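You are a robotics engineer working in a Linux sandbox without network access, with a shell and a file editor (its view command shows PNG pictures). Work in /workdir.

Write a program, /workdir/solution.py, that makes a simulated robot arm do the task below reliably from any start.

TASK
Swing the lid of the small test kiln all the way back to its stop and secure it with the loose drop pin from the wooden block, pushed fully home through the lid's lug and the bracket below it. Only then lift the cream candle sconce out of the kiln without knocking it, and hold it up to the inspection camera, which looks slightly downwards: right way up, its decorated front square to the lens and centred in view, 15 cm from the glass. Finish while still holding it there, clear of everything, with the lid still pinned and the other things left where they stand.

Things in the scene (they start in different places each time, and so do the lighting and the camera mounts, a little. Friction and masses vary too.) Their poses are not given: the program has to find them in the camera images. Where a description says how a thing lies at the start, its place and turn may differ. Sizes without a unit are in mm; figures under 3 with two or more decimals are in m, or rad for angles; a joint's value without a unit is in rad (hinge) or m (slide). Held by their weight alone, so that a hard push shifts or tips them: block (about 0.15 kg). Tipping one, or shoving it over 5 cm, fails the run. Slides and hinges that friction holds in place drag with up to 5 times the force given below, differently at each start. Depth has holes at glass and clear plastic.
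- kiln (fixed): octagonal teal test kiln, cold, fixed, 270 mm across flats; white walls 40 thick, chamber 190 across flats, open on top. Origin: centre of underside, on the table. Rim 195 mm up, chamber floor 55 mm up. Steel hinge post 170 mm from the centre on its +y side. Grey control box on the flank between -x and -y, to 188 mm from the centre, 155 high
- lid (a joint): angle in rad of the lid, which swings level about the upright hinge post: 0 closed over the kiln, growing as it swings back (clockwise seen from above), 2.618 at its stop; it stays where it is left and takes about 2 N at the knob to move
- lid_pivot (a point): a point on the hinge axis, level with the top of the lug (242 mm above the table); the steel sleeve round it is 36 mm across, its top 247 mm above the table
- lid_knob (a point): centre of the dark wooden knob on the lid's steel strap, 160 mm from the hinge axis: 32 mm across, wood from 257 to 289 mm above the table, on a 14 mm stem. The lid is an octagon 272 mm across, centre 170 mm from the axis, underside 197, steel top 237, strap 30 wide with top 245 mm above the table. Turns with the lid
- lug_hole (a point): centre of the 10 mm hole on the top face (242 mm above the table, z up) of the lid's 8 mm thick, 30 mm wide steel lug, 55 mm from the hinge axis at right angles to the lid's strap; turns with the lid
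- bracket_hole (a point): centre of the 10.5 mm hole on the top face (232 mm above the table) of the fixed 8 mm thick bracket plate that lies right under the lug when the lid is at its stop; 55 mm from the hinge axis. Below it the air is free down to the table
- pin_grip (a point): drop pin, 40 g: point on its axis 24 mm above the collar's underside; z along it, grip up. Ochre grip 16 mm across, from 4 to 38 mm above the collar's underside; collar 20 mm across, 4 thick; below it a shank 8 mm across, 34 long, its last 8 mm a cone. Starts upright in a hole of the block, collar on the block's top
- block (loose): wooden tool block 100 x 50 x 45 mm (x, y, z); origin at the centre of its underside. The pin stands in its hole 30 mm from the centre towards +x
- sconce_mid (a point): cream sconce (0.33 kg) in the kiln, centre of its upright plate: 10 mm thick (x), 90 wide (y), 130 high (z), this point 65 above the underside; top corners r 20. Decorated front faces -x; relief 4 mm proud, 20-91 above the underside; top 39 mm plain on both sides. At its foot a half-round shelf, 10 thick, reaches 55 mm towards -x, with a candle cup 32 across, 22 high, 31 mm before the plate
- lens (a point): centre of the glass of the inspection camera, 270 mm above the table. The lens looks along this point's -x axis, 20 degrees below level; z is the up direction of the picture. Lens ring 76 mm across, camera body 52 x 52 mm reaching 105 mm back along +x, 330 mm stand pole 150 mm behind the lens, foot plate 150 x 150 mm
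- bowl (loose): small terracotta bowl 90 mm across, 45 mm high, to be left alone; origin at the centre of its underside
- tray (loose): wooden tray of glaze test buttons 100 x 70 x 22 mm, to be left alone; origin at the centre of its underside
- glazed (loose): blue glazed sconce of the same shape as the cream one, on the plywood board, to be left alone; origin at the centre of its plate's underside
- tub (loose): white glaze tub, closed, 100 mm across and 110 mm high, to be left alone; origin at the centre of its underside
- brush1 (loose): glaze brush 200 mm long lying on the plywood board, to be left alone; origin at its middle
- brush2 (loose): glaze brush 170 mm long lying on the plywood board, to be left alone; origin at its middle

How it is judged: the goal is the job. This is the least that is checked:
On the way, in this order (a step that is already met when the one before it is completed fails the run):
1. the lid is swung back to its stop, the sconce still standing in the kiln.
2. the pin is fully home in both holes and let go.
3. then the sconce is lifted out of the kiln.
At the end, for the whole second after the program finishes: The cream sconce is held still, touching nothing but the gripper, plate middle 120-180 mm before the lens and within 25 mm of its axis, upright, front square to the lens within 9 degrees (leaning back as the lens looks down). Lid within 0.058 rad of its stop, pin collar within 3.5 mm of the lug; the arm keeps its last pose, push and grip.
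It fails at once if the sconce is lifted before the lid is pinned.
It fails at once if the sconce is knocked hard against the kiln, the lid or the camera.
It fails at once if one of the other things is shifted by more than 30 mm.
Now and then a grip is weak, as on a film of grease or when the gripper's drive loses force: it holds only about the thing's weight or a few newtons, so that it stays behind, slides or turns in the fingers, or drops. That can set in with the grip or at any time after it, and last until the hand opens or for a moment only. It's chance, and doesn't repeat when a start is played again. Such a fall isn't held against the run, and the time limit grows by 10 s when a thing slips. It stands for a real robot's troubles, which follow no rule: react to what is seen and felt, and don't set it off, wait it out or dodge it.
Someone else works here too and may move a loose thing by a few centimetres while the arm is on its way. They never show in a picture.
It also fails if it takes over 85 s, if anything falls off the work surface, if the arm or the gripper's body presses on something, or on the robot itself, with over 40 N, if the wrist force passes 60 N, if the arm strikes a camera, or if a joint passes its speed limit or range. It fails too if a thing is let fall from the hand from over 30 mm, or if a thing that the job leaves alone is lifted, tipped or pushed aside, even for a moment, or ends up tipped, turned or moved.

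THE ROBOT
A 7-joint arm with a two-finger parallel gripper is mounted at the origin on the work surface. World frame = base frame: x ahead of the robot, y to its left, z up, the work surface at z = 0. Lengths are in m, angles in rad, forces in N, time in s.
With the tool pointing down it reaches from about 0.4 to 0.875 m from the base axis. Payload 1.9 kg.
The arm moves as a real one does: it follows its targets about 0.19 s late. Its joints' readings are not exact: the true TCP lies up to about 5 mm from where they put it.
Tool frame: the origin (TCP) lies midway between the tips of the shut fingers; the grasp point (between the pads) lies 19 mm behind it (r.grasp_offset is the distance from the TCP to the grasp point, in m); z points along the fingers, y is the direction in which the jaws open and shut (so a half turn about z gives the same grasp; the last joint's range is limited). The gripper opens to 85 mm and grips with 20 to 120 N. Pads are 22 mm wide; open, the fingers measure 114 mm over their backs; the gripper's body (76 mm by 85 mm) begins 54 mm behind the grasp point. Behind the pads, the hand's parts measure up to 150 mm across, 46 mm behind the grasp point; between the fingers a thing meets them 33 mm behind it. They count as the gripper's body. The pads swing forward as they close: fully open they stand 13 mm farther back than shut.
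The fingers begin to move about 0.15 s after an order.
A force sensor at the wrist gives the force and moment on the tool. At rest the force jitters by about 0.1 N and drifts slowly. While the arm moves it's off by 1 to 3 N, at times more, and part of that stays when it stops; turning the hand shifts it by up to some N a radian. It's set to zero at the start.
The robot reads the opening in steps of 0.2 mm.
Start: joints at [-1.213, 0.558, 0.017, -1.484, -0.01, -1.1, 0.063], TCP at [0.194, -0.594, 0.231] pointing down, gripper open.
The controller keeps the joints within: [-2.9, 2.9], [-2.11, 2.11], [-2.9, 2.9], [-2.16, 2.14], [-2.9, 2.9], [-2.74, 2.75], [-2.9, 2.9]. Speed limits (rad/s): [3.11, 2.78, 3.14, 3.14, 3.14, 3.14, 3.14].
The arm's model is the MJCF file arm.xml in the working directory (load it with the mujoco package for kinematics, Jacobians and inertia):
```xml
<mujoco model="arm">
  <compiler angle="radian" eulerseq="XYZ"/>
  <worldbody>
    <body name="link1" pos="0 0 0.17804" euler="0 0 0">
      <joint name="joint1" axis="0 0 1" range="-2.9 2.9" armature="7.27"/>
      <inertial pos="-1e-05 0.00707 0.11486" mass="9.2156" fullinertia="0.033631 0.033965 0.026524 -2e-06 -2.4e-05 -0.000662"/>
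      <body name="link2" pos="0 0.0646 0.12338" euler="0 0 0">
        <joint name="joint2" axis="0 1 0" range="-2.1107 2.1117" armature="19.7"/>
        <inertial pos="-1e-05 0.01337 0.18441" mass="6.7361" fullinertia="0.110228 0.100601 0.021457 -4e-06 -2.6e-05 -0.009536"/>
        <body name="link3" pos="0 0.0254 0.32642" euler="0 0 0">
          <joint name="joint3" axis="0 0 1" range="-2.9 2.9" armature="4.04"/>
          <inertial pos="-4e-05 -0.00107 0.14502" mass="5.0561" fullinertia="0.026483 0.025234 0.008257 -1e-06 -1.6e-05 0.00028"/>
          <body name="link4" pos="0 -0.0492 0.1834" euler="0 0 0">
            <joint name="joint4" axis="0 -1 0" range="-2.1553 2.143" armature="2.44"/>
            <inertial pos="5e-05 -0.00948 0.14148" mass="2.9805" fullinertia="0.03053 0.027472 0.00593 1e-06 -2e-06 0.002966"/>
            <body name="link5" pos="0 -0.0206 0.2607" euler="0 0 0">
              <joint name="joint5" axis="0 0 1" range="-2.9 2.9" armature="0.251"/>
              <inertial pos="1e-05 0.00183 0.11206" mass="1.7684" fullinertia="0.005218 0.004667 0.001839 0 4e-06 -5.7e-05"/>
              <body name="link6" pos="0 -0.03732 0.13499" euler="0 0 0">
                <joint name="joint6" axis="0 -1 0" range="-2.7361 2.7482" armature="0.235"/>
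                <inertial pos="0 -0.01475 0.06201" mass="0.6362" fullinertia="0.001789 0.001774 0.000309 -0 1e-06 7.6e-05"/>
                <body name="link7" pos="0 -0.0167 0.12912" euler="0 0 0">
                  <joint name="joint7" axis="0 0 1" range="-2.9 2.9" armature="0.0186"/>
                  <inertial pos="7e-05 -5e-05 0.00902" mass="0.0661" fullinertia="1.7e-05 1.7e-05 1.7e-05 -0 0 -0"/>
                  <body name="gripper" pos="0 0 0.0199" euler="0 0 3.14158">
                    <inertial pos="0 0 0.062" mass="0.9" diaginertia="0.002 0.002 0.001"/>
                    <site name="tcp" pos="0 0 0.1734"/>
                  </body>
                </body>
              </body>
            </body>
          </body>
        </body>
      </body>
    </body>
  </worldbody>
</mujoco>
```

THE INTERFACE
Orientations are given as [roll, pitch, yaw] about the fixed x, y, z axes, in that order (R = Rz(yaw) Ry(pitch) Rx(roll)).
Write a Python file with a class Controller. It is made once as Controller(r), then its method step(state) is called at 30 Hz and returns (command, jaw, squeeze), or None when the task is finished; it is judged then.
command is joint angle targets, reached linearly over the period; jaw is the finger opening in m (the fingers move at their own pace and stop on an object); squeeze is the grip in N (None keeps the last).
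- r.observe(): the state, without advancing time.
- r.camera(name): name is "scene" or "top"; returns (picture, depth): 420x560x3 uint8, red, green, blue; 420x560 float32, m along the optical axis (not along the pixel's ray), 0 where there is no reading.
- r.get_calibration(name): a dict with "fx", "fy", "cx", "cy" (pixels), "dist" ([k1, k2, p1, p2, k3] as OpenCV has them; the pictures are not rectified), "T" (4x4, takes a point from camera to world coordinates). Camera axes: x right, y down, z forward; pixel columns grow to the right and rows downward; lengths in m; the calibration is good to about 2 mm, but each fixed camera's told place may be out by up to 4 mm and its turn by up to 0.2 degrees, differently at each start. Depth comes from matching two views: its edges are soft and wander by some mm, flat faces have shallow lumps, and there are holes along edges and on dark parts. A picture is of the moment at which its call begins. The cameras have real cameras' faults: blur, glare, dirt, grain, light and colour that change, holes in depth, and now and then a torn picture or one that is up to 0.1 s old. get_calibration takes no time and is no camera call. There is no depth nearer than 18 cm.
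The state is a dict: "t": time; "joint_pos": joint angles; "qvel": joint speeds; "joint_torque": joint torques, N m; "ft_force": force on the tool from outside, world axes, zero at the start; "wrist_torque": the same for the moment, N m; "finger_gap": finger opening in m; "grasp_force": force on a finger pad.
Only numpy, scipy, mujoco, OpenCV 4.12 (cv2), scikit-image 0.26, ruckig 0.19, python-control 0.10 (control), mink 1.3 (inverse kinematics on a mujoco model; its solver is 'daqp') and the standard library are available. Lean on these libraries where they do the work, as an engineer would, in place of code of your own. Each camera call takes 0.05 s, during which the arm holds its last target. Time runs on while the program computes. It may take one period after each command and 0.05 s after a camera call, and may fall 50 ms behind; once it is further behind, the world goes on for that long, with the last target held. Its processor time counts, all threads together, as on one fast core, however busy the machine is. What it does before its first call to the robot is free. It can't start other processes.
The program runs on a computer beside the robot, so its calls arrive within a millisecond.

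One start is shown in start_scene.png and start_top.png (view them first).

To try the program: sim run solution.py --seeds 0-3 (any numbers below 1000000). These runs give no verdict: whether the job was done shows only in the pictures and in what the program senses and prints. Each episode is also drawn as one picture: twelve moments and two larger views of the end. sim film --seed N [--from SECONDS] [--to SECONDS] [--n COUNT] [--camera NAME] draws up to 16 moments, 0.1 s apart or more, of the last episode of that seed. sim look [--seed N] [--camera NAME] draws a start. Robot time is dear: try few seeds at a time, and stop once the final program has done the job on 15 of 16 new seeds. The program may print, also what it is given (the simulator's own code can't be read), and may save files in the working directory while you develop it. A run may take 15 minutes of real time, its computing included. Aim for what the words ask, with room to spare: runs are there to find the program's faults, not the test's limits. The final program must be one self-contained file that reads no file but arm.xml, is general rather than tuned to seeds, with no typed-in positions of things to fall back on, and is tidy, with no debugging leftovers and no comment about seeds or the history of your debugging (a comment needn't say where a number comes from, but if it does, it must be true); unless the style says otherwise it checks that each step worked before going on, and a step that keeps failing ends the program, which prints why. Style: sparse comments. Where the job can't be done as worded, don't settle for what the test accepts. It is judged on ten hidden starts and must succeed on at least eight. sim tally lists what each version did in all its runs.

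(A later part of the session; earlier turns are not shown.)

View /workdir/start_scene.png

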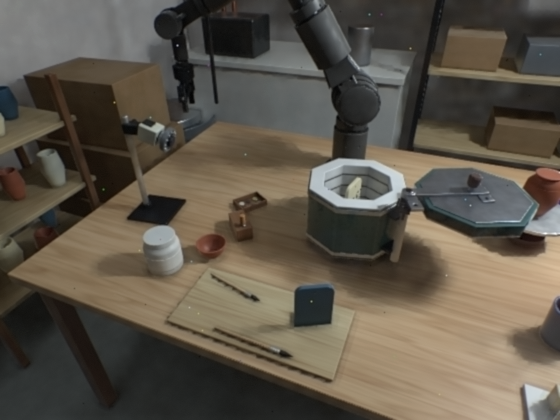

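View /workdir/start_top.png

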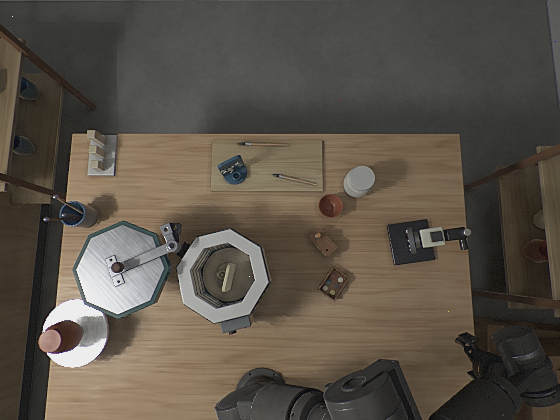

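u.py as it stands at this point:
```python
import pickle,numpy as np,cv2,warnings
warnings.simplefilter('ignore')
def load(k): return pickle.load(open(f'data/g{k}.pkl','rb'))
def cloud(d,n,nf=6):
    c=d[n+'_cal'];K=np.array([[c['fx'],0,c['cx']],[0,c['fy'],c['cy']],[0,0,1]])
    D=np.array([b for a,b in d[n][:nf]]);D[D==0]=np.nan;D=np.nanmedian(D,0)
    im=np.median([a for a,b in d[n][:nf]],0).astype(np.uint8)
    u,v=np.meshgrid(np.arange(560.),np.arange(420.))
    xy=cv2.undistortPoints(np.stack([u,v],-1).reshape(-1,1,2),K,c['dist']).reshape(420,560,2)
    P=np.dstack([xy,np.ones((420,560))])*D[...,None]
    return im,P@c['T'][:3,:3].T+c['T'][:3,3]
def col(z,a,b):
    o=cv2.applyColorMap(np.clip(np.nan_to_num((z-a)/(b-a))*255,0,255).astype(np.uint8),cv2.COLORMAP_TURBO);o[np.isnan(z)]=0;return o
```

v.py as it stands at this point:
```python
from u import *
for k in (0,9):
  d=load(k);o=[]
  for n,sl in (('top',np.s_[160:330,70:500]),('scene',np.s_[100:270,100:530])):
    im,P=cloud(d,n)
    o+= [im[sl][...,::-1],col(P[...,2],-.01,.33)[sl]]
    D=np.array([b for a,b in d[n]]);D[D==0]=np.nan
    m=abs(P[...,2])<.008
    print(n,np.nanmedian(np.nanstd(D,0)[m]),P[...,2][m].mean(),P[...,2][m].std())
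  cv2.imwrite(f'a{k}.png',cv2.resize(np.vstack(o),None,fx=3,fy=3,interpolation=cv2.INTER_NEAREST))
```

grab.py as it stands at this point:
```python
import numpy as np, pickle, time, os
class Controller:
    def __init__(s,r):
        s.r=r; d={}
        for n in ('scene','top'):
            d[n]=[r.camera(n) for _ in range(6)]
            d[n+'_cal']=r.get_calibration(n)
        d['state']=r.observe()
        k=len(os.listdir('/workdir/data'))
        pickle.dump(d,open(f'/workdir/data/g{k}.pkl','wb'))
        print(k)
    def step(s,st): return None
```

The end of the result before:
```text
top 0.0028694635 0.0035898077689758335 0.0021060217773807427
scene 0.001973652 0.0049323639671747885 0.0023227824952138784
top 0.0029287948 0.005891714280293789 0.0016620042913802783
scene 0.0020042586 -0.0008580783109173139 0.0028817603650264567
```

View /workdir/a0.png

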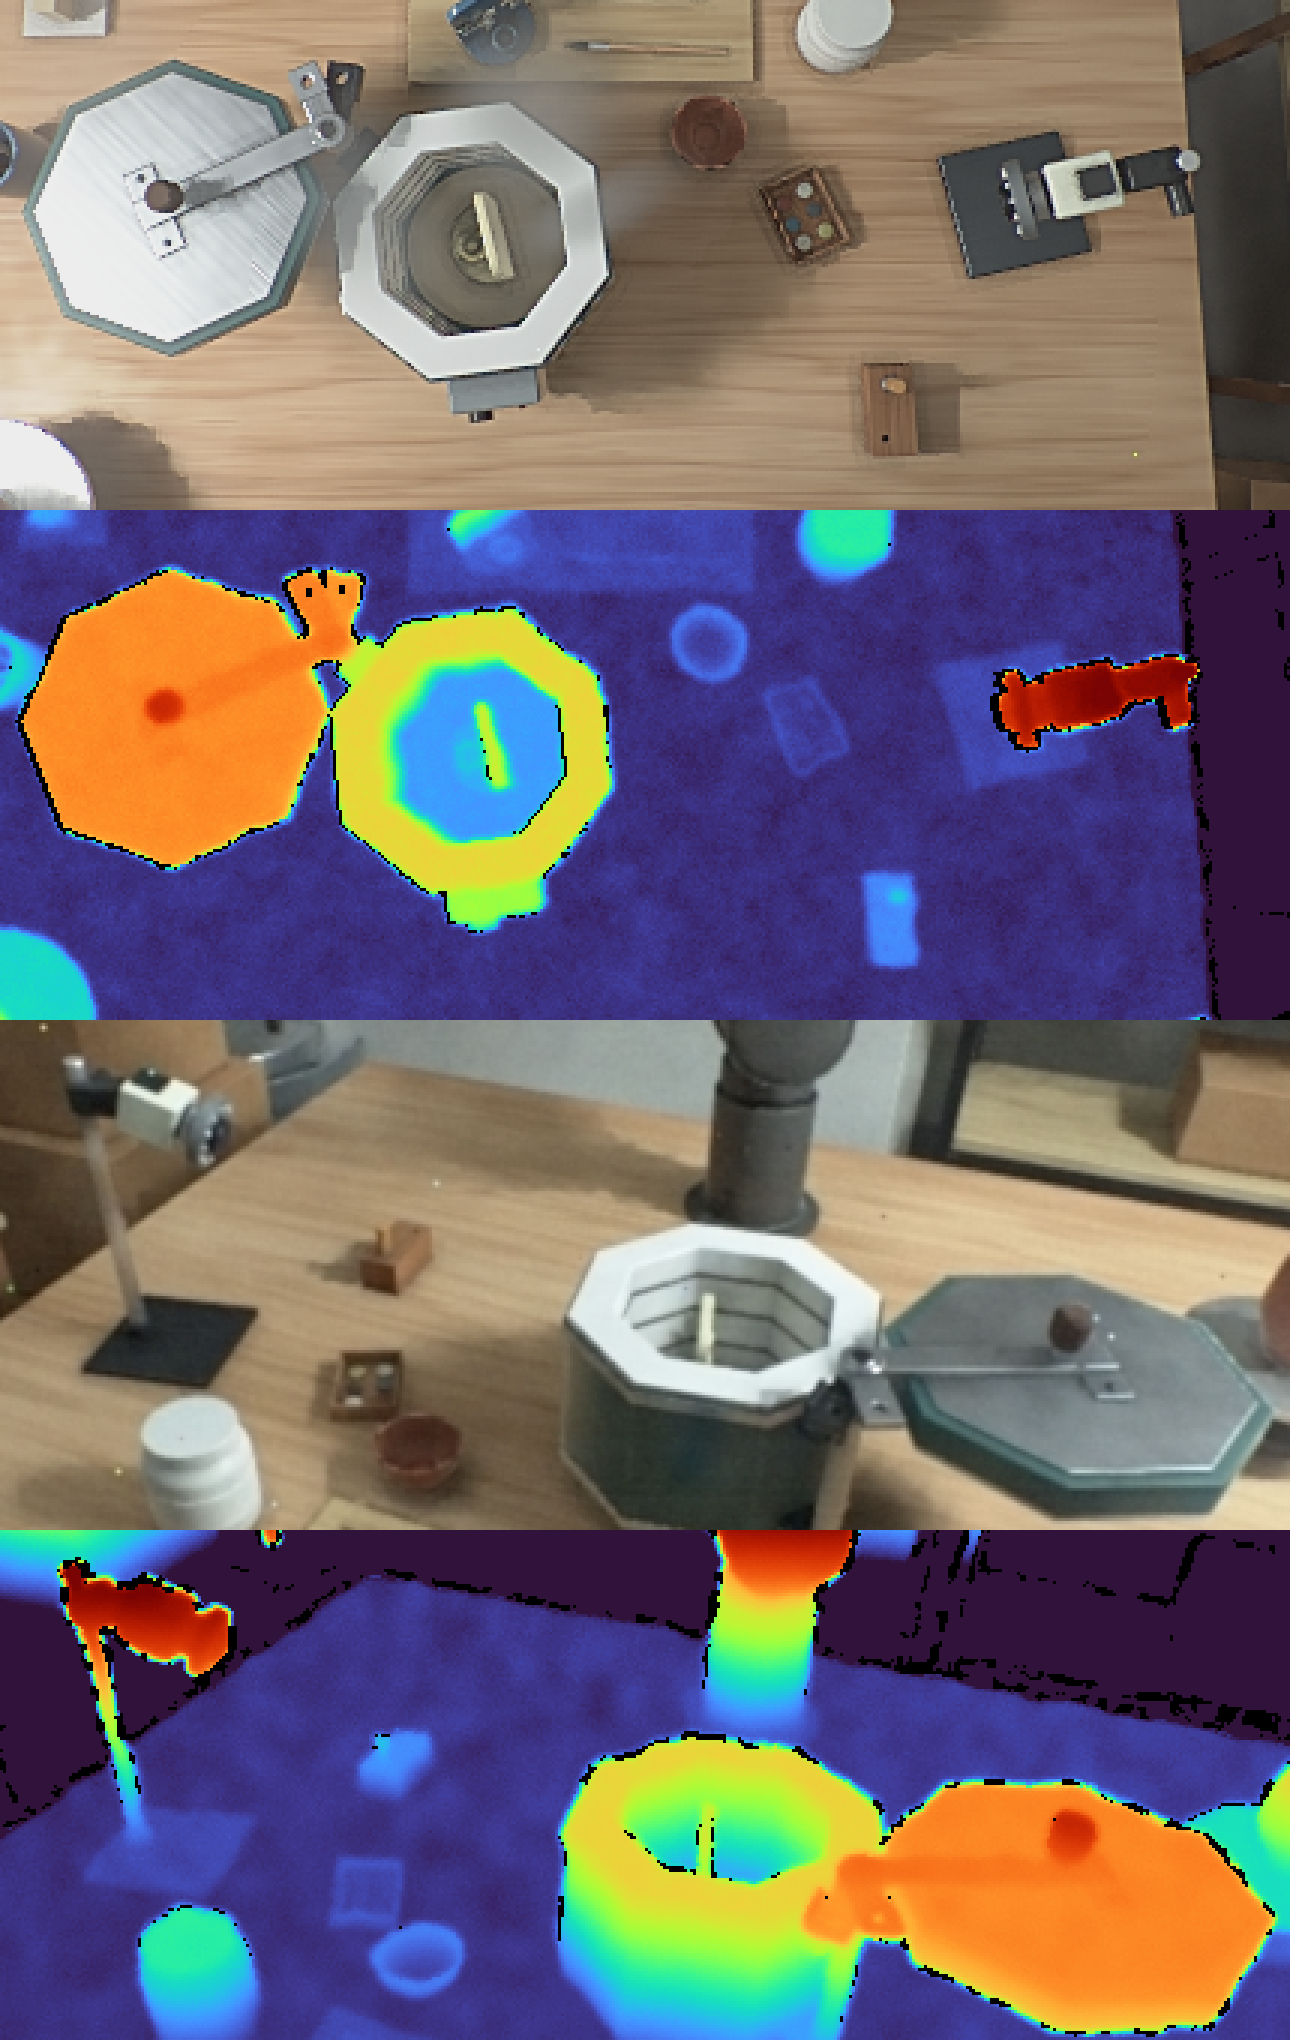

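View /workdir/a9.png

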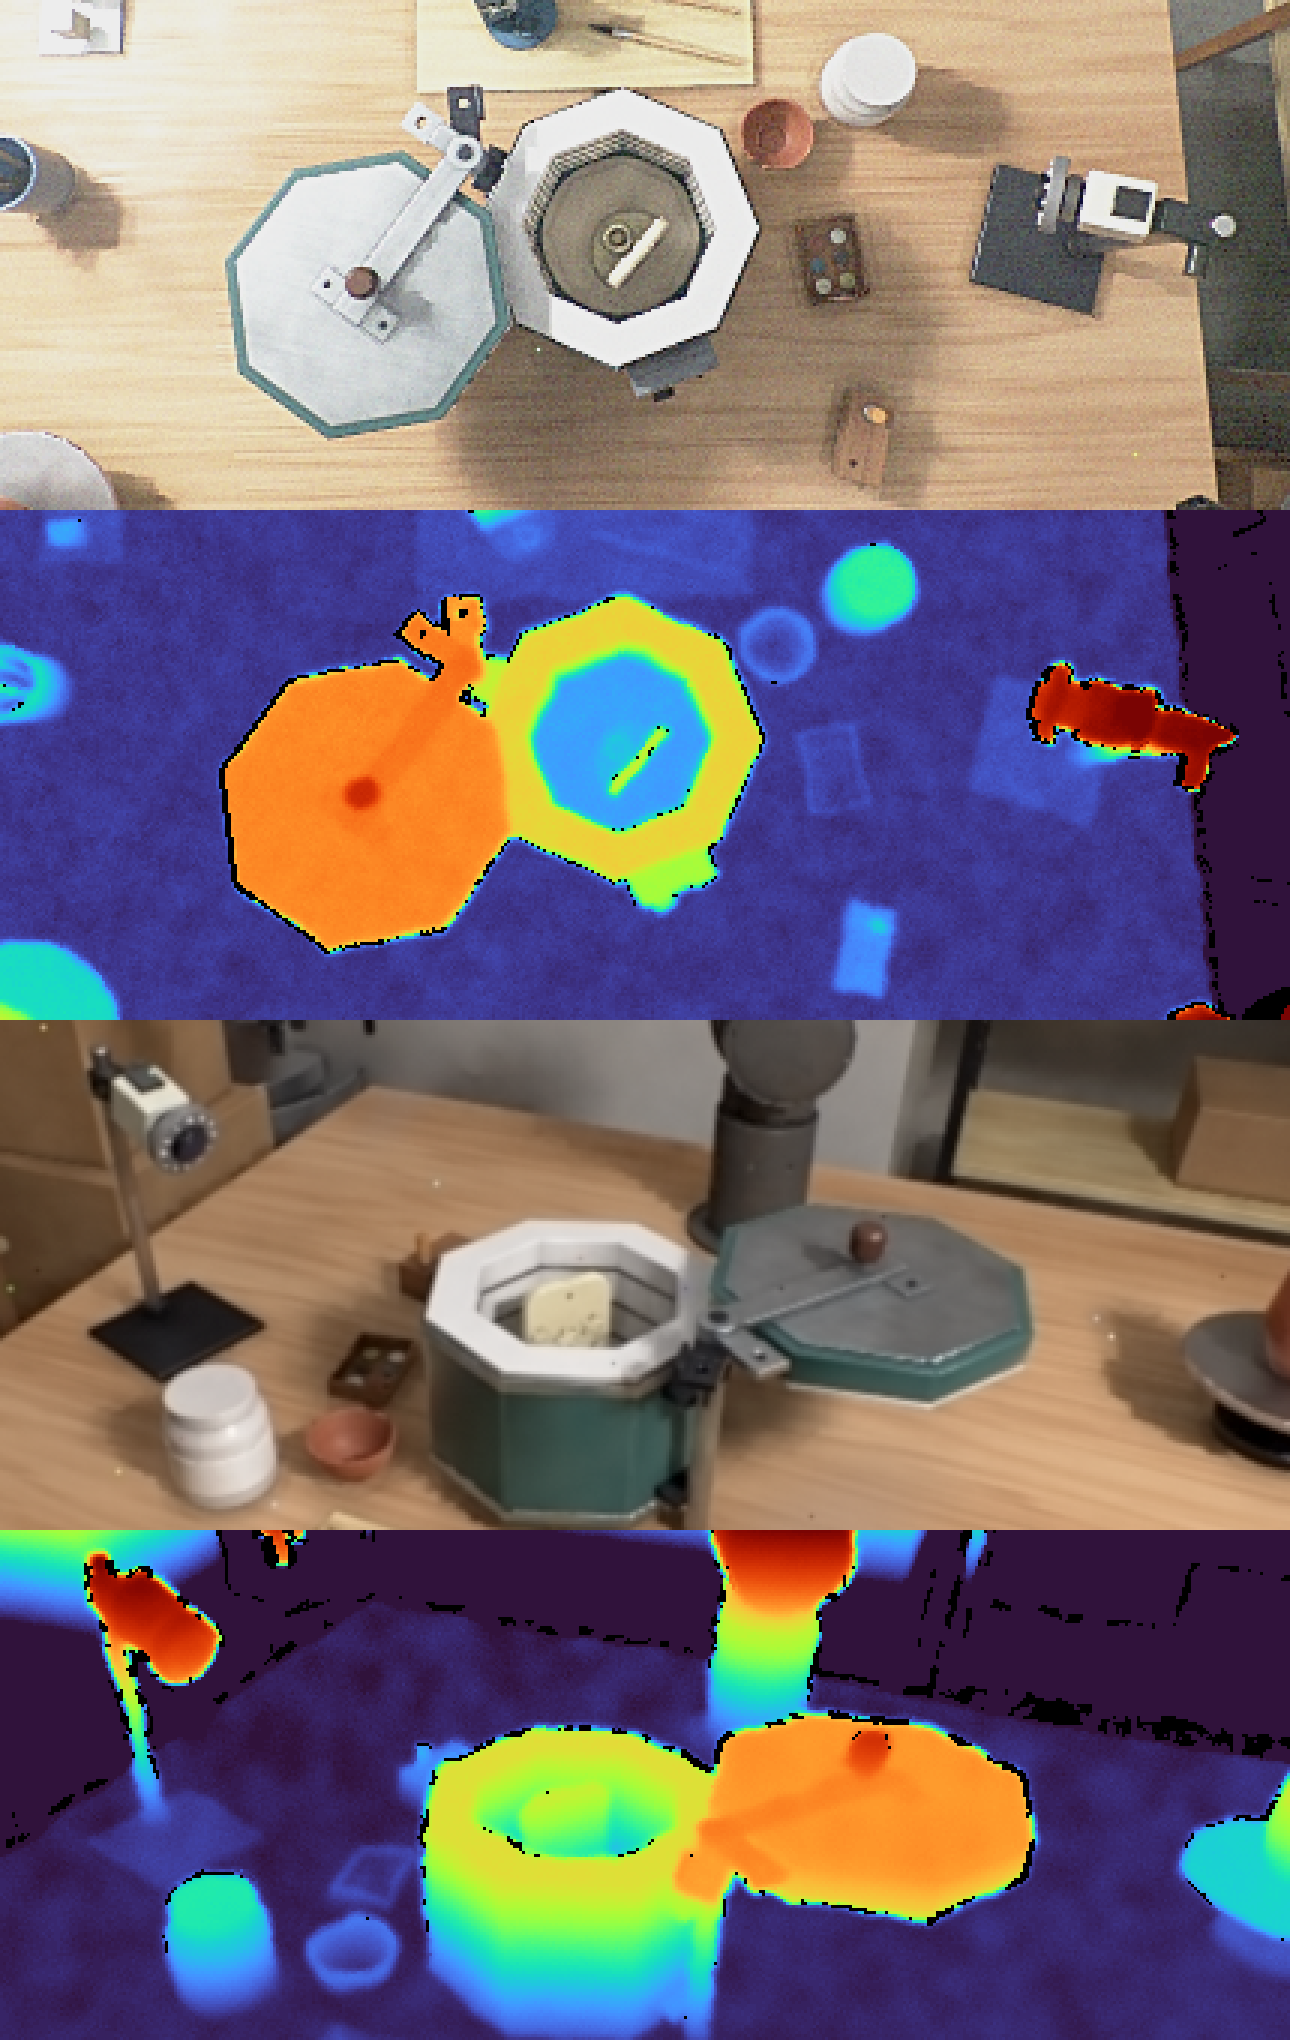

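```bash
cd /workdir; cat > v.py <<'E'
from u import *
def sl(c,img,x0,y0,h,w,res=.0005,it=cv2.INTER_CUBIC):
    g=np.arange(-w,w,res);X,Y=np.meshgrid(x0-g,y0-g,indexing='ij')
    p=(np.dstack([X,Y,X*0+h])-c['T'][:3,3])@c['T'][:3,:3]
    return cv2.remap(img,(p[...,0]/p[...,2]*c['fx']+c['cx']).astype('f4'),(p[...,1]/p[...,2]*c['fy']+c['cy']).astype('f4'),it)
o=[];r=[]
for k in range(12):
  d=load(k);rr=[]
  for n in ('top','scene'):
    im,P=cloud(d,n)
    m=(abs(P[...,2])<.015)&(P[...,0]>.1)&(P[...,0]<1)&(abs(P[...,1])<.6)
    for _ in range(4):
        A=np.c_[P[m][:,:2]-[.6,0],np.ones(m.sum())];c=np.linalg.lstsq(A,P[m][:,2])[0]
        res=P[...,2]-(P[...,:2]-[.6,0])@c[:2]-c[2]; m&=abs(res)<.005
    print(k,n,np.degrees(c[:2]).round(2),(c[2]*1e3).round(1),'rim',(np.median(res[abs(res-.195)<.008])*1e3).round(1),'lid',(np.median(res[abs(res-.237)<.008])*1e3).round(1),d[n+'_cal']['T'][:3,3].round(3),d[n+'_cal']['dist'])
    if k<4: rr.append(col(res,-.006,.006))
    if n=='top' and k<4:
        q=P[(res>.26)&(res<.34)&(P[...,0]>.45)&(P[...,1]<-.2)].mean(0)
        o.append(np.vstack([sl(d['top_cal'],im,q[0],q[1],.3,.11)[...,::-1],col(sl(d['top_cal'],res.astype('f4'),q[0],q[1],.3,.11,it=cv2.INTER_NEAREST),.24,.36)]))
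  if rr:r.append(np.vstack(rr))
cv2.imwrite('a.png',np.hstack(o));cv2.imwrite('b.png',np.hstack(r))
E
python v.py
```

View /workdir/a.png

View /workdir/b.png

```text
0 top [0.05 0.09] 4.1 rim 194.1 lid 236.1 [ 0.457 -0.064  1.302] [-0.  0.  0.  0.  0.]
0 scene [-0.22  0.12] 5.7 rim 193.8 lid 236.7 [1.379 0.279 0.788] [-0.05  0.06  0.    0.    0.  ]
1 top [-0.01  0.19] 4.1 rim 193.6 lid 236.3 [ 0.442 -0.054  1.325] [-0.  0.  0.  0.  0.]
1 scene [0.09 0.08] -8.4 rim 194.1 lid 238.3 [1.381 0.257 0.751] [-0.05  0.06  0.    0.    0.  ]
2 top [ 0.2  -0.02] -4.3 rim 195.0 lid 237.8 [ 0.452 -0.036  1.328] [-0.  0.  0.  0.  0.]
2 scene [0.02 0.18] -4.2 rim 193.5 lid 237.4 [1.399 0.283 0.775] [-0.05  0.06  0.    0.    0.  ]
3 top [ 0.02 -0.12] 3.9 rim 194.1 lid 236.7 [ 0.465 -0.053  1.329] [-0.  0.  0.  0.  0.]
3 scene [ 0.07 -0.09] 2.7 rim 193.3 lid 236.0 [1.398 0.267 0.777] [-0.05  0.06  0.    0.    0.  ]
4 top [0.06 0.01] -6.0 rim 194.5 lid 236.4 [ 0.443 -0.067  1.329] [-0.  0.  0.  0.  0.]
4 scene [-0.12  0.05] 4.2 rim 193.8 lid 236.4 [1.396 0.293 0.775] [-0.05  0.06  0.    0.    0.  ]
5 top [0.09 0.02] -1.0 rim 194.3 lid 236.8 [ 0.451 -0.042  1.316] [-0.  0.  0.  0.  0.]
5 scene [-0.14 -0.08] 4.6 rim 193.8 lid 235.9 [1.385 0.265 0.774] [-0.05  0.06  0.    0.    0.  ]
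6 top [ 0.1  -0.19] -0.5 rim 194.4 lid 237.0 [ 0.479 -0.068  1.317] [-0.  0.  0.  0.  0.]
6 scene [ 0.06 -0.04] 0.7 rim 193.5 lid 237.2 [1.381 0.271 0.781] [-0.05  0.06  0.    0.    0.  ]
7 top [ 0.2  -0.05] 2.5 rim 193.8 lid 236.3 [ 0.439 -0.063  1.308] [-0.  0.  0.  0.  0.]
7 scene [-0.14  0.  ] 2.7 rim 193.8 lid 236.6 [1.374 0.26  0.75 ] [-0.05  0.06  0.    0.    0.  ]
8 top [0.03 0.03] -1.1 rim 194.8 lid 237.1 [ 0.473 -0.044  1.319] [-0.  0.  0.  0.  0.]
8 scene [ 0.06 -0.17] -1.4 rim 193.8 lid 236.7 [1.412 0.277 0.75 ] [-0.05  0.06  0.    0.    0.  ]
9 top [ 0.06 -0.02] 7.5 rim 193.5 lid 235.6 [ 0.45  -0.056  1.329] [-0.  0.  0.  0.  0.]
9 scene [0.09 0.16] -1.5 rim 193.6 lid 236.7 [1.388 0.285 0.761] [-0.05  0.06  0.    0.    0.  ]
10 top [0.02 0.14] -5.3 rim 195.1 lid 237.0 [ 0.478 -0.062  1.335] [-0.  0.  0.  0.  0.]
10 scene [0.12 0.02] -2.3 rim 194.5 lid 237.1 [1.383 0.282 0.772] [-0.05  0.06  0.    0.    0.  ]
11 top [-0.01 -0.02] -5.0 rim 195.1 lid 237.4 [ 0.449 -0.062  1.335] [-0.  0.  0.  0.  0.]
11 scene [-0.11 -0.02] 0.9 rim 193.8 lid 236.6 [1.374 0.295 0.774] [-0.05  0.06  0.    0.    0.  ]
```

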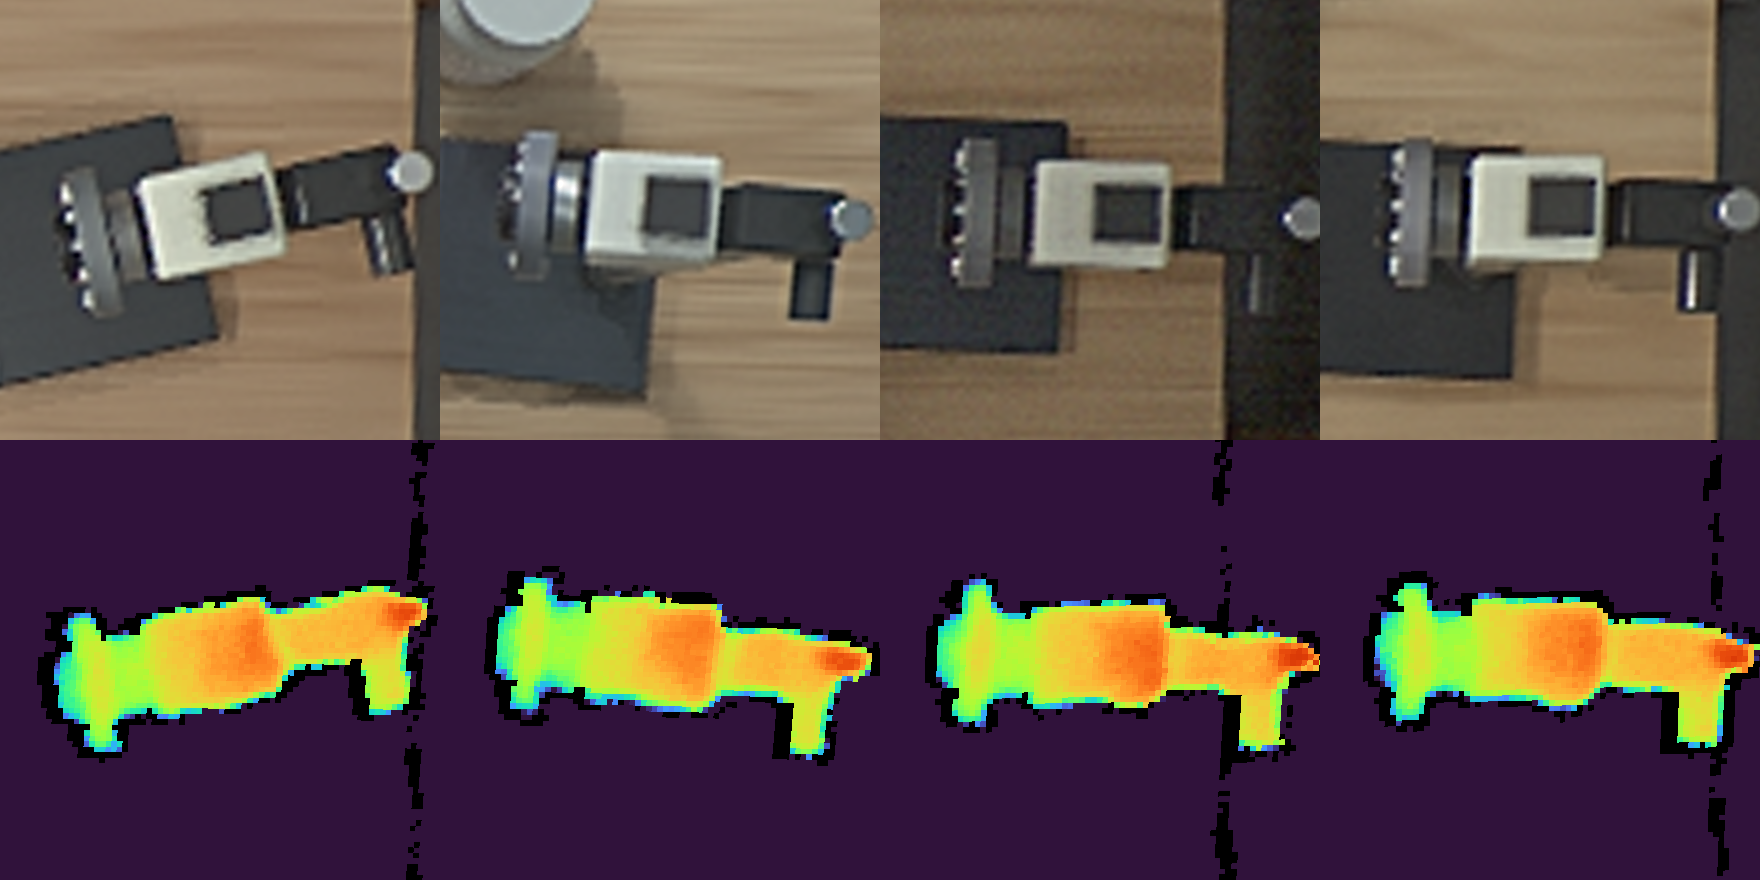

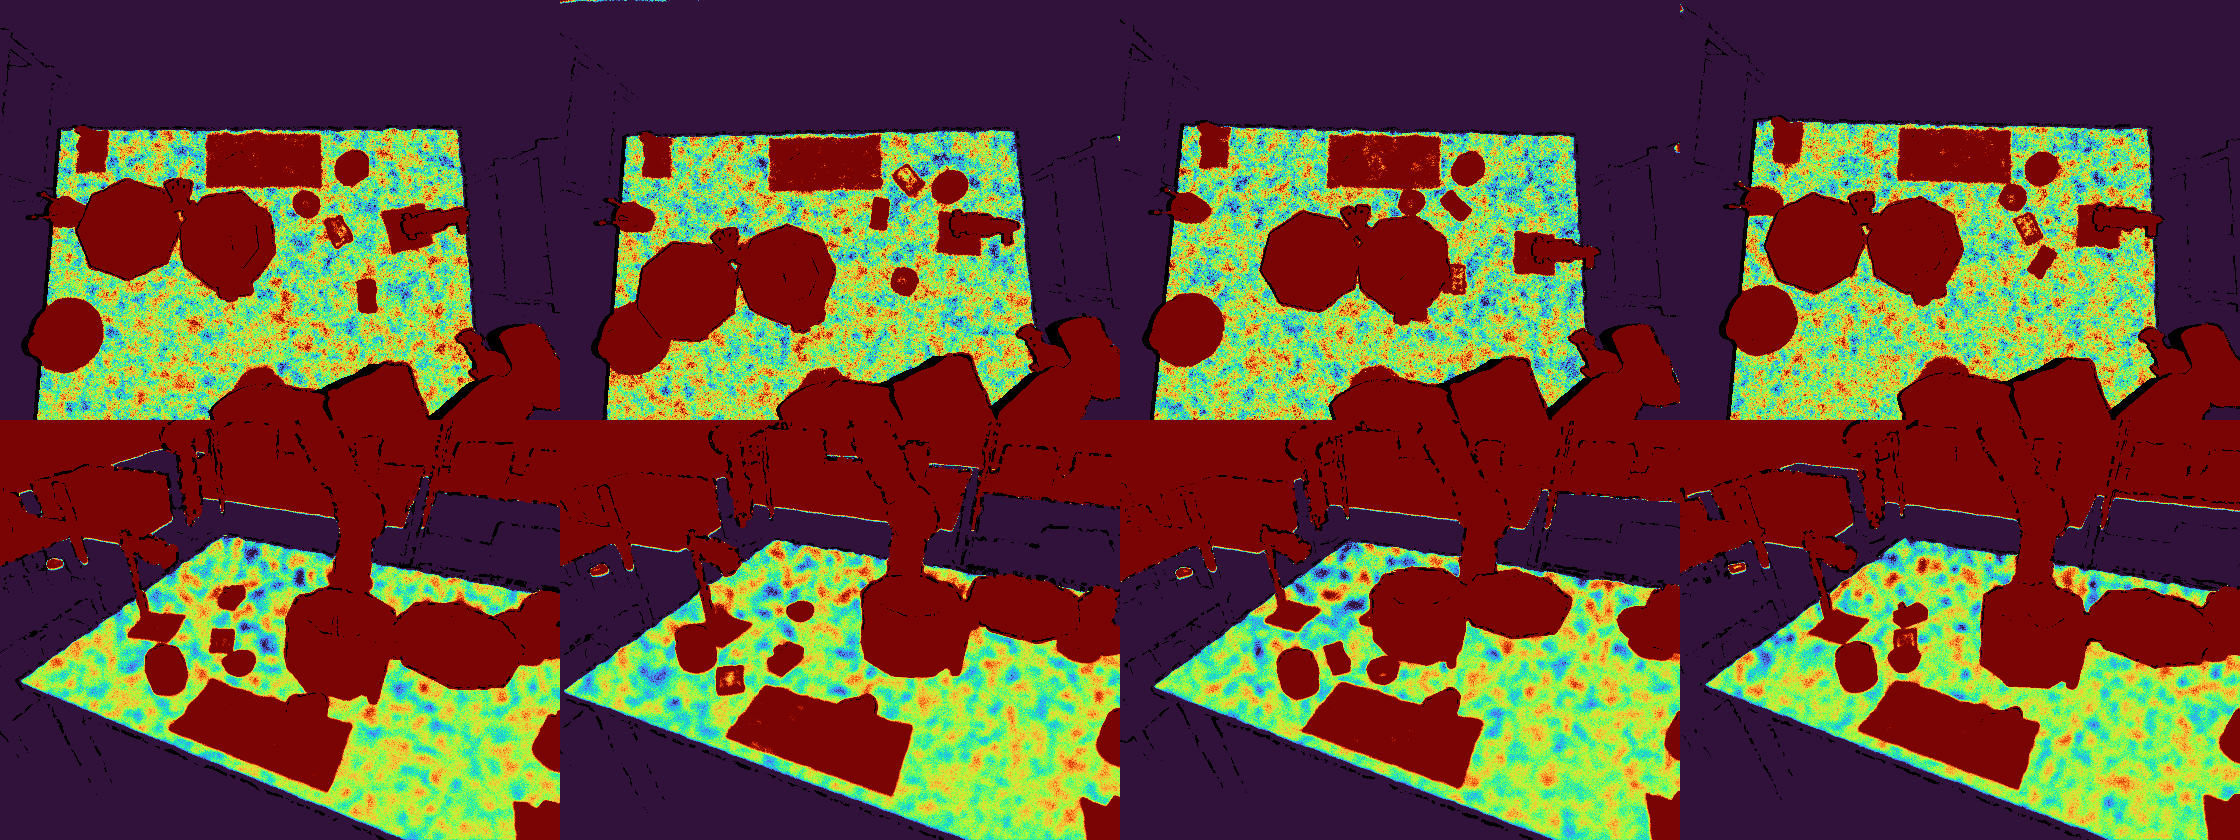

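```bash
cd /workdir; cat > head.py <<'E'
"""Pin the kiln's lid back, then show the cream sconce to the inspection camera."""
import warnings

import cv2
import mink
import mujoco
import numpy as np
import ruckig
from scipy import ndimage, optimize
from scipy.spatial.transform import Rotation

cv2.setNumThreads(1)
warnings.filterwarnings("ignore", message="All-NaN")

DT = 1 / 30
UP = np.array([0.0, 0.0, 1.0])

LID_STOP = 2.618
HINGE_R, KNOB_R, LUG_R = 0.170, 0.160, 0.055
LUG_TOP, BLOCK_TOP, KILN_FLOOR, SCONCE_H = 0.242, 0.045, 0.055, 0.130
LENS_Z, LENS_DIP, SHOW_RANGE = 0.270, np.radians(20), 0.150


class Failure(Exception):
    pass


def rot(axis, angle):
    return Rotation.from_euler(axis, angle).as_matrix()


def heading(angle):
    return np.array([np.cos(angle), np.sin(angle), 0.0])


def at(xy, z):
    return np.array([xy[0], xy[1], z])


def wrap(angle):
    return (angle + np.pi) % (2 * np.pi) - np.pi


E
cat > vis.py <<'E'
# ---------------------------------------------------------------- shapes

def geom(kind, size, pos, euler=(0, 0, 0)):
    """An MJCF geom from half sizes and a place in mm and turns in degrees."""
    def text(v, scale=1e-3):
        return " ".join(str(float(x) * scale) for x in v)
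    return f'<geom type="{kind}" size="{text(size)}" pos="{text(pos)}" euler="{text(euler, 1)}"/>'


class Shape:
    def __init__(self, *geoms):
        self.model = mujoco.MjModel.from_xml_string(
            f"<mujoco><worldbody>{''.join(geoms)}</worldbody></mujoco>")
        self.data = mujoco.MjData(self.model)
        mujoco.mj_forward(self.model, self.data)

    def cast(self, eye, rays, p, R):
        """Distance along each ray to the shape at pose p, R; inf where it misses."""
        n = len(rays)
        dist, ids = np.empty(n), np.empty(n, np.int32)
        mujoco.mj_multiRay(m=self.model, d=self.data, pnt=(eye - p) @ R, vec=(rays @ R).ravel(),
                           geomgroup=None, flg_static=True, bodyexclude=-1, geomid=ids, dist=dist,
                           normal=None, nray=n, cutoff=10.0)
        return np.where(dist < 0, np.inf, dist)


def on_lens_axis(back):
    return back * np.cos(LENS_DIP), 0, 270 + back * np.sin(LENS_DIP)


KILN = Shape(*[geom("box", (20, 55.9, 97.5), 115 * heading(np.radians(a)) + 97.5 * UP, (0, 0, a))
               for a in range(0, 360, 45)],
             geom("cylinder", (110, 27.5), (0, 0, 27.5)),
             geom("box", (20, 45, 77.5), (-110, -110, 77.5), (0, 0, 45)),
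             geom("cylinder", (18, 20), (0, 170, 227)),
             geom("box", (35, 15, 4), (30.3, 187.5, 228), (0, 0, 30)))
# Origin under the hinge, x along the strap.
LID = Shape(*[geom("box", (136, 56.3, 19), (170, 0, 216), (0, 0, a)) for a in range(0, 180, 45)],
            geom("box", (90, 15, 4), (90, 0, 241)),
            geom("box", (15, 35, 4), (0, -35, 238)),
            geom("cylinder", (16, 16), (160, 0, 273)))
BLOCK = Shape(geom("box", (50, 25, 22.5), (0, 0, 22.5)))
# Origin at the collar's underside.
PIN = Shape(geom("cylinder", (8, 17), (0, 0, 21)), geom("cylinder", (10, 2), (0, 0, 2)),
            geom("cylinder", (4, 15), (0, 0, -15)))
# Origin at the middle of the plate.
SCONCE = Shape(geom("box", (5, 45, 55), (0, 0, -10)), geom("box", (5, 25, 10), (0, 0, 55)),
               *[geom("cylinder", (20, 5), (0, y, 45), (0, 90, 0)) for y in (-25, 25)],
               *[geom("box", (x / 2, y, 5), (-x / 2, 0, -60)) for x, y in ((25, 43), (42, 33), (53, 18))],
               geom("cylinder", (16, 11), (-36, 0, -44)))
# Origin on the table under the glass.
INSPECTOR = Shape(geom("cylinder", (38, 6), on_lens_axis(10), (0, 70, 0)),
                  geom("cylinder", (21, 20), on_lens_axis(20), (0, 70, 0)),
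                  geom("box", (33, 26, 26), on_lens_axis(72), (0, -20, 0)),
                  geom("box", (30, 15, 12), (130, 0, 306)),
                  geom("cylinder", (9, 165), (150, 0, 165)))


def upright(x, z=0.0):
    return at(x, z), rot("z", x[2])


def hinge_of(kiln):
    return at(kiln, 0) + HINGE_R * heading(kiln[2] + np.pi / 2)


def strap_yaw(kiln, angle):
    return kiln[2] - np.pi / 2 - angle


# ---------------------------------------------------------------- vision

class Camera:
    """A fixed depth camera, levelled and scaled on the table top."""

    def __init__(self, robot, name):
        self.robot, self.name = robot, name
        cal = robot.get_calibration(name)
        self.K = np.array([[cal["fx"], 0, cal["cx"]], [0, cal["fy"], cal["cy"]], [0, 0, 1]])
        self.dist = np.array(cal["dist"], float)
        self.R, self.eye = np.array(cal["T"])[:3, :3], np.array(cal["T"])[:3, 3]
        self.scale = 1.0
        self.look(3)
        rows, cols = self.depth.shape
        pixels = np.mgrid[:cols, :rows].T.reshape(-1, 1, 2).astype(float)
        flat = cv2.undistortPoints(pixels, self.K, self.dist).reshape(rows, cols, 2)
        self.rays = np.dstack([flat, np.ones((rows, cols))]) @ self.R.T
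        self.level()

    def level(self):
        p = self.points()[::3, ::3].reshape(-1, 3)
        p = p[(np.abs(p[:, 2]) < 0.02) & (p[:, 0] > 0.15) & (np.hypot(p[:, 0], p[:, 1]) < 1.0)]
        A = np.c_[p[:, :2] - self.eye[:2], np.ones(len(p))]
        plane = np.array([0, 0, np.median(p[:, 2])])
        for band in (0.008, 0.005, 0.004, 0.004):
            near = np.abs(A @ plane - p[:, 2]) < band
            plane = np.linalg.lstsq(A[near], p[near, 2], rcond=None)[0]
        turn = Rotation.from_rotvec([-plane[1], plane[0], 0]).as_matrix()
        self.R, self.rays = turn @ self.R, self.rays @ turn.T
        self.scale = self.eye[2] / (self.eye[2] - plane[2])
        self.depth = self.depth * self.scale

    def look(self, frames=3):
        """Median depth of a few frames, which also outvotes a torn one."""
        stack = np.array([self.robot.camera(self.name)[1] for _ in range(frames)])
        count = (stack > 0).sum(0)
        stack = np.sort(np.where(stack > 0, stack, np.nan), 0)
        middle = np.take_along_axis(stack, np.array([(count - 1) // 2, count // 2]), 0)
        self.depth = middle.mean(0) * self.scale
        return self

    def points(self):
        return self.eye + self.rays * self.depth[..., None]

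    def heights(self):
        return self.eye[2] + self.rays[..., 2] * self.depth

    def pixels(self, points):
        local = (np.reshape(points, (-1, 3)) - self.eye) @ self.R
        return cv2.projectPoints(local, np.zeros(3), np.zeros(3), self.K, self.dist)[0][:, 0]

    def window(self, centre, radius):
        u, v = self.pixels(centre)[0]
        n = radius * self.K[0, 0] / ((centre - self.eye) @ self.R[:, 2])
        return np.s_[max(int(v - n), 0):max(int(v + n) + 2, 1), max(int(u - n), 0):max(int(u + n) + 2, 1)]

    def on_plane(self, z, mask):
        rays = self.rays[mask]
        return self.eye + rays * ((z - self.eye[2]) / rays[:, 2:])

    def render(self, window, things):
        """The softened depth that (shape, p, R) things on the table would give."""
        rays = self.rays[window]
        flat = rays.reshape(-1, 3)
        depth = self.eye[2] / np.maximum(-flat[:, 2], 0.1)
        for shape, p, R in things:
            depth = np.minimum(depth, shape.cast(self.eye, flat, p, R))
        return cv2.GaussianBlur(depth.reshape(rays.shape[:2]), (0, 0), 0.9)

    def fit(self, things, start, steps, centre, radius, tolerance=0.01, rounds=8):
        """Refine the pose x of things(x) on the depth image; returns x and its cost."""
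        window, steps = self.window(centre, radius), np.array(steps)
        seen = self.depth[window]
        valid = np.isfinite(seen)

        def misfit(u):
            return (self.render(window, things(start + u * steps)) - seen)[valid]

        def slope(u):
            return np.stack([(misfit(u + e) - misfit(u - e)) / 2 for e in np.eye(len(u))], 1)

        u = np.zeros(len(steps))
        for _ in range(rounds):
            J, error = slope(u), misfit(u)
            # Edge pixels may be off by about as much as one step would change them.
            weight = 1 / np.sqrt(1 + error ** 2 / (tolerance ** 2 + (J ** 2).sum(1)))
            weight /= np.sqrt(1 + (J ** 2).sum(1) / (3 * tolerance) ** 2)
            change = np.linalg.lstsq(J * weight[:, None], -error * weight, rcond=None)[0]
            u += np.clip(change, -3, 3)
            if np.abs(change).max() < 0.12:
                break
        return start + u * steps, np.minimum(np.abs(misfit(u)), 2 * tolerance).mean()


def in_reach(camera):
    p = camera.points()
    return (p[..., 0] > 0.3) & (np.hypot(p[..., 0], p[..., 1]) < 1.0)


def blobs(mask, least):
    labels, n = ndimage.label(mask)
    sizes = np.bincount(labels.ravel())
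    return [labels == i for i in np.argsort(-sizes) if i and sizes[i] >= least]


def long_axis(points):
    """Centre, direction and sides of the smallest rectangle round the points."""
    centre, (a, b), angle = cv2.minAreaRect(points[:, :2].astype(np.float32))
    return np.array(centre), np.radians(angle if a > b else angle + 90), max(a, b), min(a, b)


def find_kiln(top):
    """Returns x, y and yaw of the kiln and the angle of its lid."""
    z, reach = top.heights(), in_reach(top)

    def centre_of(height, inner, outer):
        scale = top.K[0, 0] / (top.eye[2] - height)
        n = int(outer * scale) + 1
        r = np.hypot(*np.mgrid[-n:n + 1, -n:n + 1]) / scale
        ring = ((r >= inner) & (r < outer)).astype(np.float32)
        mask = ((np.abs(z - height) < 0.012) & reach).astype(np.float32)
        score = cv2.filter2D(mask, -1, ring / ring.sum())
        if score.max() < 0.5:
            raise Failure("cannot see the kiln and its lid")
        return top.on_plane(height, score > 0.97 * score.max()).mean(0)

    rim, lid = centre_of(0.195, 0.098, 0.140), centre_of(0.237, 0, 0.142)
    gap = (lid - rim)[:2]
    angle = 2 * np.arcsin(min(np.hypot(*gap) / (2 * HINGE_R), np.sin(LID_STOP / 2)))
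    yaw = np.arctan2(gap[1], gap[0]) + angle / 2 - np.pi
    return fit_kiln(top, np.array([rim[0], rim[1], wrap(yaw), angle]))


def kiln_things(x):
    return [(KILN, *upright(x)), (LID, hinge_of(x), rot("z", strap_yaw(x, x[3])))]


def fit_kiln(top, x):
    middle = (at(x, 0.44) + hinge_of(x) + HINGE_R * heading(strap_yaw(x, x[3]))) / 2
    return top.fit(kiln_things, x, (0.002, 0.002, 0.012, 0.012), middle, 0.31)[0]


def find_inspector(top):
    """Returns x, y of the lens and the yaw of its backward axis."""
    z = top.heights()
    for blob in blobs((z > 0.26) & (z < 0.345) & in_reach(top), 400):
        p = top.points()[blob]
        _, _, length, width = long_axis(p)
        if not (0.14 < length < 0.21 and width < 0.13 and 0.295 < np.median(p[:, 2]) < 0.33):
            continue
        centre = p.mean(0)
        axis = np.linalg.eigh(np.cov(p[:, :2].T))[1][:, 1]
        axis *= np.sign(((p - centre)[:, :2] @ axis) @ (p - centre)[:, 2])
        start = np.r_[centre[:2] - 0.075 * axis, np.arctan2(axis[1], axis[0])]
        return top.fit(lambda x: [(INSPECTOR, *upright(x))], start, (0.003, 0.003, 0.04),
                       centre, 0.11, rounds=12)[0]
    raise Failure("cannot see the inspection camera")


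def pin_of(block):
    return at(block, BLOCK_TOP) + 0.030 * heading(block[2])


def find_block(top):
    """Returns x, y and yaw of the block and whether the pin is in it, or None."""
    z = top.heights()
    level = ndimage.binary_opening((z > 0.033) & (z < 0.085) & in_reach(top), np.ones((5, 5)))
    best = None
    for blob in blobs(level, 150):
        centre, yaw, length, width = long_axis(top.on_plane(BLOCK_TOP, blob))
        error = abs(length - 0.096) + 2 * abs(width - 0.046) + 3 * abs(np.median(z[blob]) - BLOCK_TOP)
        if error < 0.05 and (best is None or error < best[0]):
            best = error, centre, yaw
    if best is None:
        return None
    _, centre, yaw = best
    ends = [np.r_[centre, yaw], np.r_[centre, yaw + np.pi]]
    rise = [np.nanmean(np.sort(np.nan_to_num(z[top.window(pin_of(x) + 0.028 * UP, 0.010)]), None)[-8:])
            for x in ends]
    pinned = max(rise) > BLOCK_TOP + 0.013

    def things(x):
        return [(BLOCK, *upright(x))] + [(PIN, pin_of(x), np.eye(3))] * int(pinned)

    return top.fit(things, ends[np.argmax(rise)], (0.002, 0.002, 0.04), at(centre, BLOCK_TOP), 0.07,
                   tolerance=0.005)[0], pinned


def find_sconce(top, kiln):
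    """Returns x, y and yaw of the sconce standing in the kiln, or None."""
    p = top.points()
    off = p - at(kiln, 0)
    flats = np.array([heading(kiln[2] + k * np.pi / 4) for k in range(4)])
    plate = blobs((np.abs(off @ flats.T).max(-1) < 0.083) & (p[..., 2] > 0.14) & (p[..., 2] < 0.2), 30)
    if not plate:
        return None
    centre, yaw, length, _ = long_axis(p[plate[0]])
    if length < 0.055:
        return None

    def things(x):
        return [(KILN, *upright(kiln)), (SCONCE, *upright(x, KILN_FLOOR + SCONCE_H / 2))]

    fits = [top.fit(things, np.r_[centre, yaw + turn], (0.002, 0.002, 0.04), at(centre, 0.12), 0.075)
            for turn in (np.pi / 2, -np.pi / 2)]
    return min(fits, key=lambda f: f[1])[0]


E
cat > tv.py <<'E'
import time,sys,pickle
exec(open('head.py').read()+open('vis.py').read())
class R:
    def __init__(s,d): s.d=d;s.i=0
    def get_calibration(s,n): return s.d[n+'_cal']
    def camera(s,n): s.i+=1;return s.d[n][s.i%6]
def crop(c,im,p,w=.025):
    g=np.arange(-w,w,w/70);X,Y=np.meshgrid(p[0]-g,p[1]-g,indexing='ij')
    uv=c.pixels(np.dstack([X,Y,X*0+p[2]])).reshape(*X.shape,2).astype('f4')
    o=cv2.remap(im,uv[...,0],uv[...,1],cv2.INTER_CUBIC)[:140,:140].copy();cv2.drawMarker(o,(70,70),(255,0,0),0,8);return o
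rows=[];res=[]
for k in range(12):
    d=pickle.load(open(f'data/g{k}.pkl','rb'));r=R(d);T=[time.process_time()]
    def tk(): T.append(time.process_time())
    top=Camera(r,'top');tk();K=find_kiln(top);tk();I=find_inspector(top);tk();B,pn=find_block(top);tk();S=find_sconce(top,K);tk()
    top.look();K2=find_kiln(top);I2=find_inspector(top);B2=find_block(top)[0];S2=find_sconce(top,K)
    print(k,K.round(3),I.round(3),B.round(3),pn,S.round(3),np.diff(T).round(2),'pin-lens',np.hypot(*(pin_of(B)[:2]-I[:2])).round(3))
    print('    rep',*[((a-b)*1e3).round(1) for a,b in((K,K2),(I,I2),(B,B2),(S,S2))])
    im=np.median([a for a,b in d['top']],0).astype('u1');H=hinge_of(K);sy=strap_yaw(K,K[3])
    def line(o,yaw): 
        cv2.line(o,(70,70),(int(70-60*np.sin(yaw)),int(70-60*np.cos(yaw))),(0,255,0));return o
    rows.append(np.vstack([crop(top,im,H+.247*UP),crop(top,im,H+.055*heading(sy-np.pi/2)+.242*UP),crop(top,im,H+.16*heading(sy)+.286*UP),crop(top,im,pin_of(B)+.038*UP),line(crop(top,im,at(S,.185),.06),S[2]+np.pi),line(crop(top,im,at(I,.27)+np.array([np.cos(I[2])*.075,np.sin(I[2])*.075,.045]),.1),I[2])]))
    if k<3:
        w=np.s_[150:330,60:500];th=kiln_things(K)+[(BLOCK,*upright(B)),(PIN,pin_of(B),np.eye(3)),(INSPECTOR,*upright(I)),(SCONCE,*upright(S,.12))]
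        from u import col
        res.append(col(top.render(w,th)-top.depth[w],-.04,.04))
cv2.imwrite('a.png',np.hstack(rows)[...,::-1]);cv2.imwrite('b.png',cv2.resize(np.vstack(res),None,fx=3,fy=3,interpolation=0))
E
OMP_NUM_THREADS=1 python tv.py
```

```text
0 [ 0.523  0.094 -0.654  2.055] [ 0.55  -0.424 -1.388] [ 0.335 -0.367  6.312] True [ 0.528  0.078 -1.304] [0.07 0.36 0.04 0.03 0.05] pin-lens 0.194
    rep [-0.1 -0.4  0.4  1.6] [ 0.2  0.4 -0.6] [-0.1 -0.2  8.3] [ 1.4  0.1 17.4]
1 [ 0.418  0.114 -0.398  2.053] [ 0.555 -0.385 -1.69 ] [ 0.62  -0.203  6.118] True [0.41  0.111 1.811] [0.06 0.55 0.03 0.02 0.09] pin-lens 0.201
    rep [-0.3  0.3 -0.5  2. ] [-0.2  0.9  4.9] [ 0.6 -0.5 10.9] [ -0.4   0.7 -13.8]
2 [ 0.445 -0.078 -0.637  1.899] [ 0.492 -0.457 -1.628] [ 0.653 -0.27   0.798] True [ 0.428 -0.093  3.928] [0.05 0.49 0.04 0.03 0.07] pin-lens 0.276
    rep [-0.3  0.  -0.4  0.6] [-0.1  1.3  3.2] [-1.5 -1.   6.9] [  0.7   1.3 -42.8]
3 [ 0.481  0.103 -0.493  2.168] [ 0.572 -0.435 -1.628] [ 0.434 -0.331  5.724] True [ 0.512  0.089 -0.762] [0.04 0.41 0.04 0.02 0.06] pin-lens 0.143
    rep [-0.4 -0.2 -1.3  0.2] [-1.1  0.2 23.4] [ 0.5 -0.6  0.3] [-0.3  0.6 -2.3]
4 [ 0.505  0.119 -0.637  2.24 ] [ 0.515 -0.346 -1.633] [ 0.485 -0.303  0.412] True [0.5   0.149 1.234] [0.04 0.46 0.04 0.02 0.06] pin-lens 0.055
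    rep [-0.1 -0.3  2.7  5.7] [-0.  -0.3 -2.4] [  0.3   0.3 -10.3] [-0.2 -0.1  5.9]
5 [ 0.509  0.03  -0.585  1.783] [ 0.531 -0.442 -1.636] [ 0.548 -0.348  0.038] True [0.506 0.033 1.552] [0.04 0.5  0.04 0.02 0.05] pin-lens 0.106
    rep [ 0.6 -0.1  1.6  2.1] [-0.4  0.  -8.6] [ 0.1  0.6 11.3] [  1.   -0.7 -20.8]
6 [ 0.489  0.089 -0.556  2.125] [ 0.498 -0.4   -1.865] [ 0.358 -0.265  5.667] True [ 0.506  0.083 -0.138] [0.04 0.36 0.04 0.02 0.05] pin-lens 0.165
    rep [ 0.4  0.2 -1.8 -5.3] [ 0.8 -0.1 -3.4] [-0.4  0.1  8. ] [ -0.    0.3 -14.8]
7 [ 0.509  0.074 -0.59   2.197] [ 0.514 -0.386 -1.727] [ 0.595 -0.287  0.607] True [0.521 0.076 4.407] [0.04 0.41 0.04 0.02 0.06] pin-lens 0.157
    rep [ 0.3 -0.1  0.7 -2. ] [-0.1  0.7 -3.9] [-1.1 -0.1 -1.2] [-0.7  0.5 18. ]
8 [ 0.456  0.104 -0.442  1.809] [ 0.472 -0.485 -1.776] [ 0.476 -0.338  5.789] True [ 0.483  0.076 -0.669] [0.04 0.59 0.04 0.02 0.05] pin-lens 0.136
    rep [-0.   0.4  1.5  1.2] [ 0.2  0.4 -3.6] [ -0.3  -0.6 -24.2] [ -0.    0.3 -20.1]
Traceback (most recent call last):
  File "/workdir/tv.py", line 15, in <module>
    top=Camera(r,'top');tk();K=find_kiln(top);tk();I=find_inspector(top);tk();B,pn=find_block(top);tk();S=find_sconce(top,K);tk()
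                                                                              ^^^^
TypeError: cannot unpack non-iterable NoneType object
```

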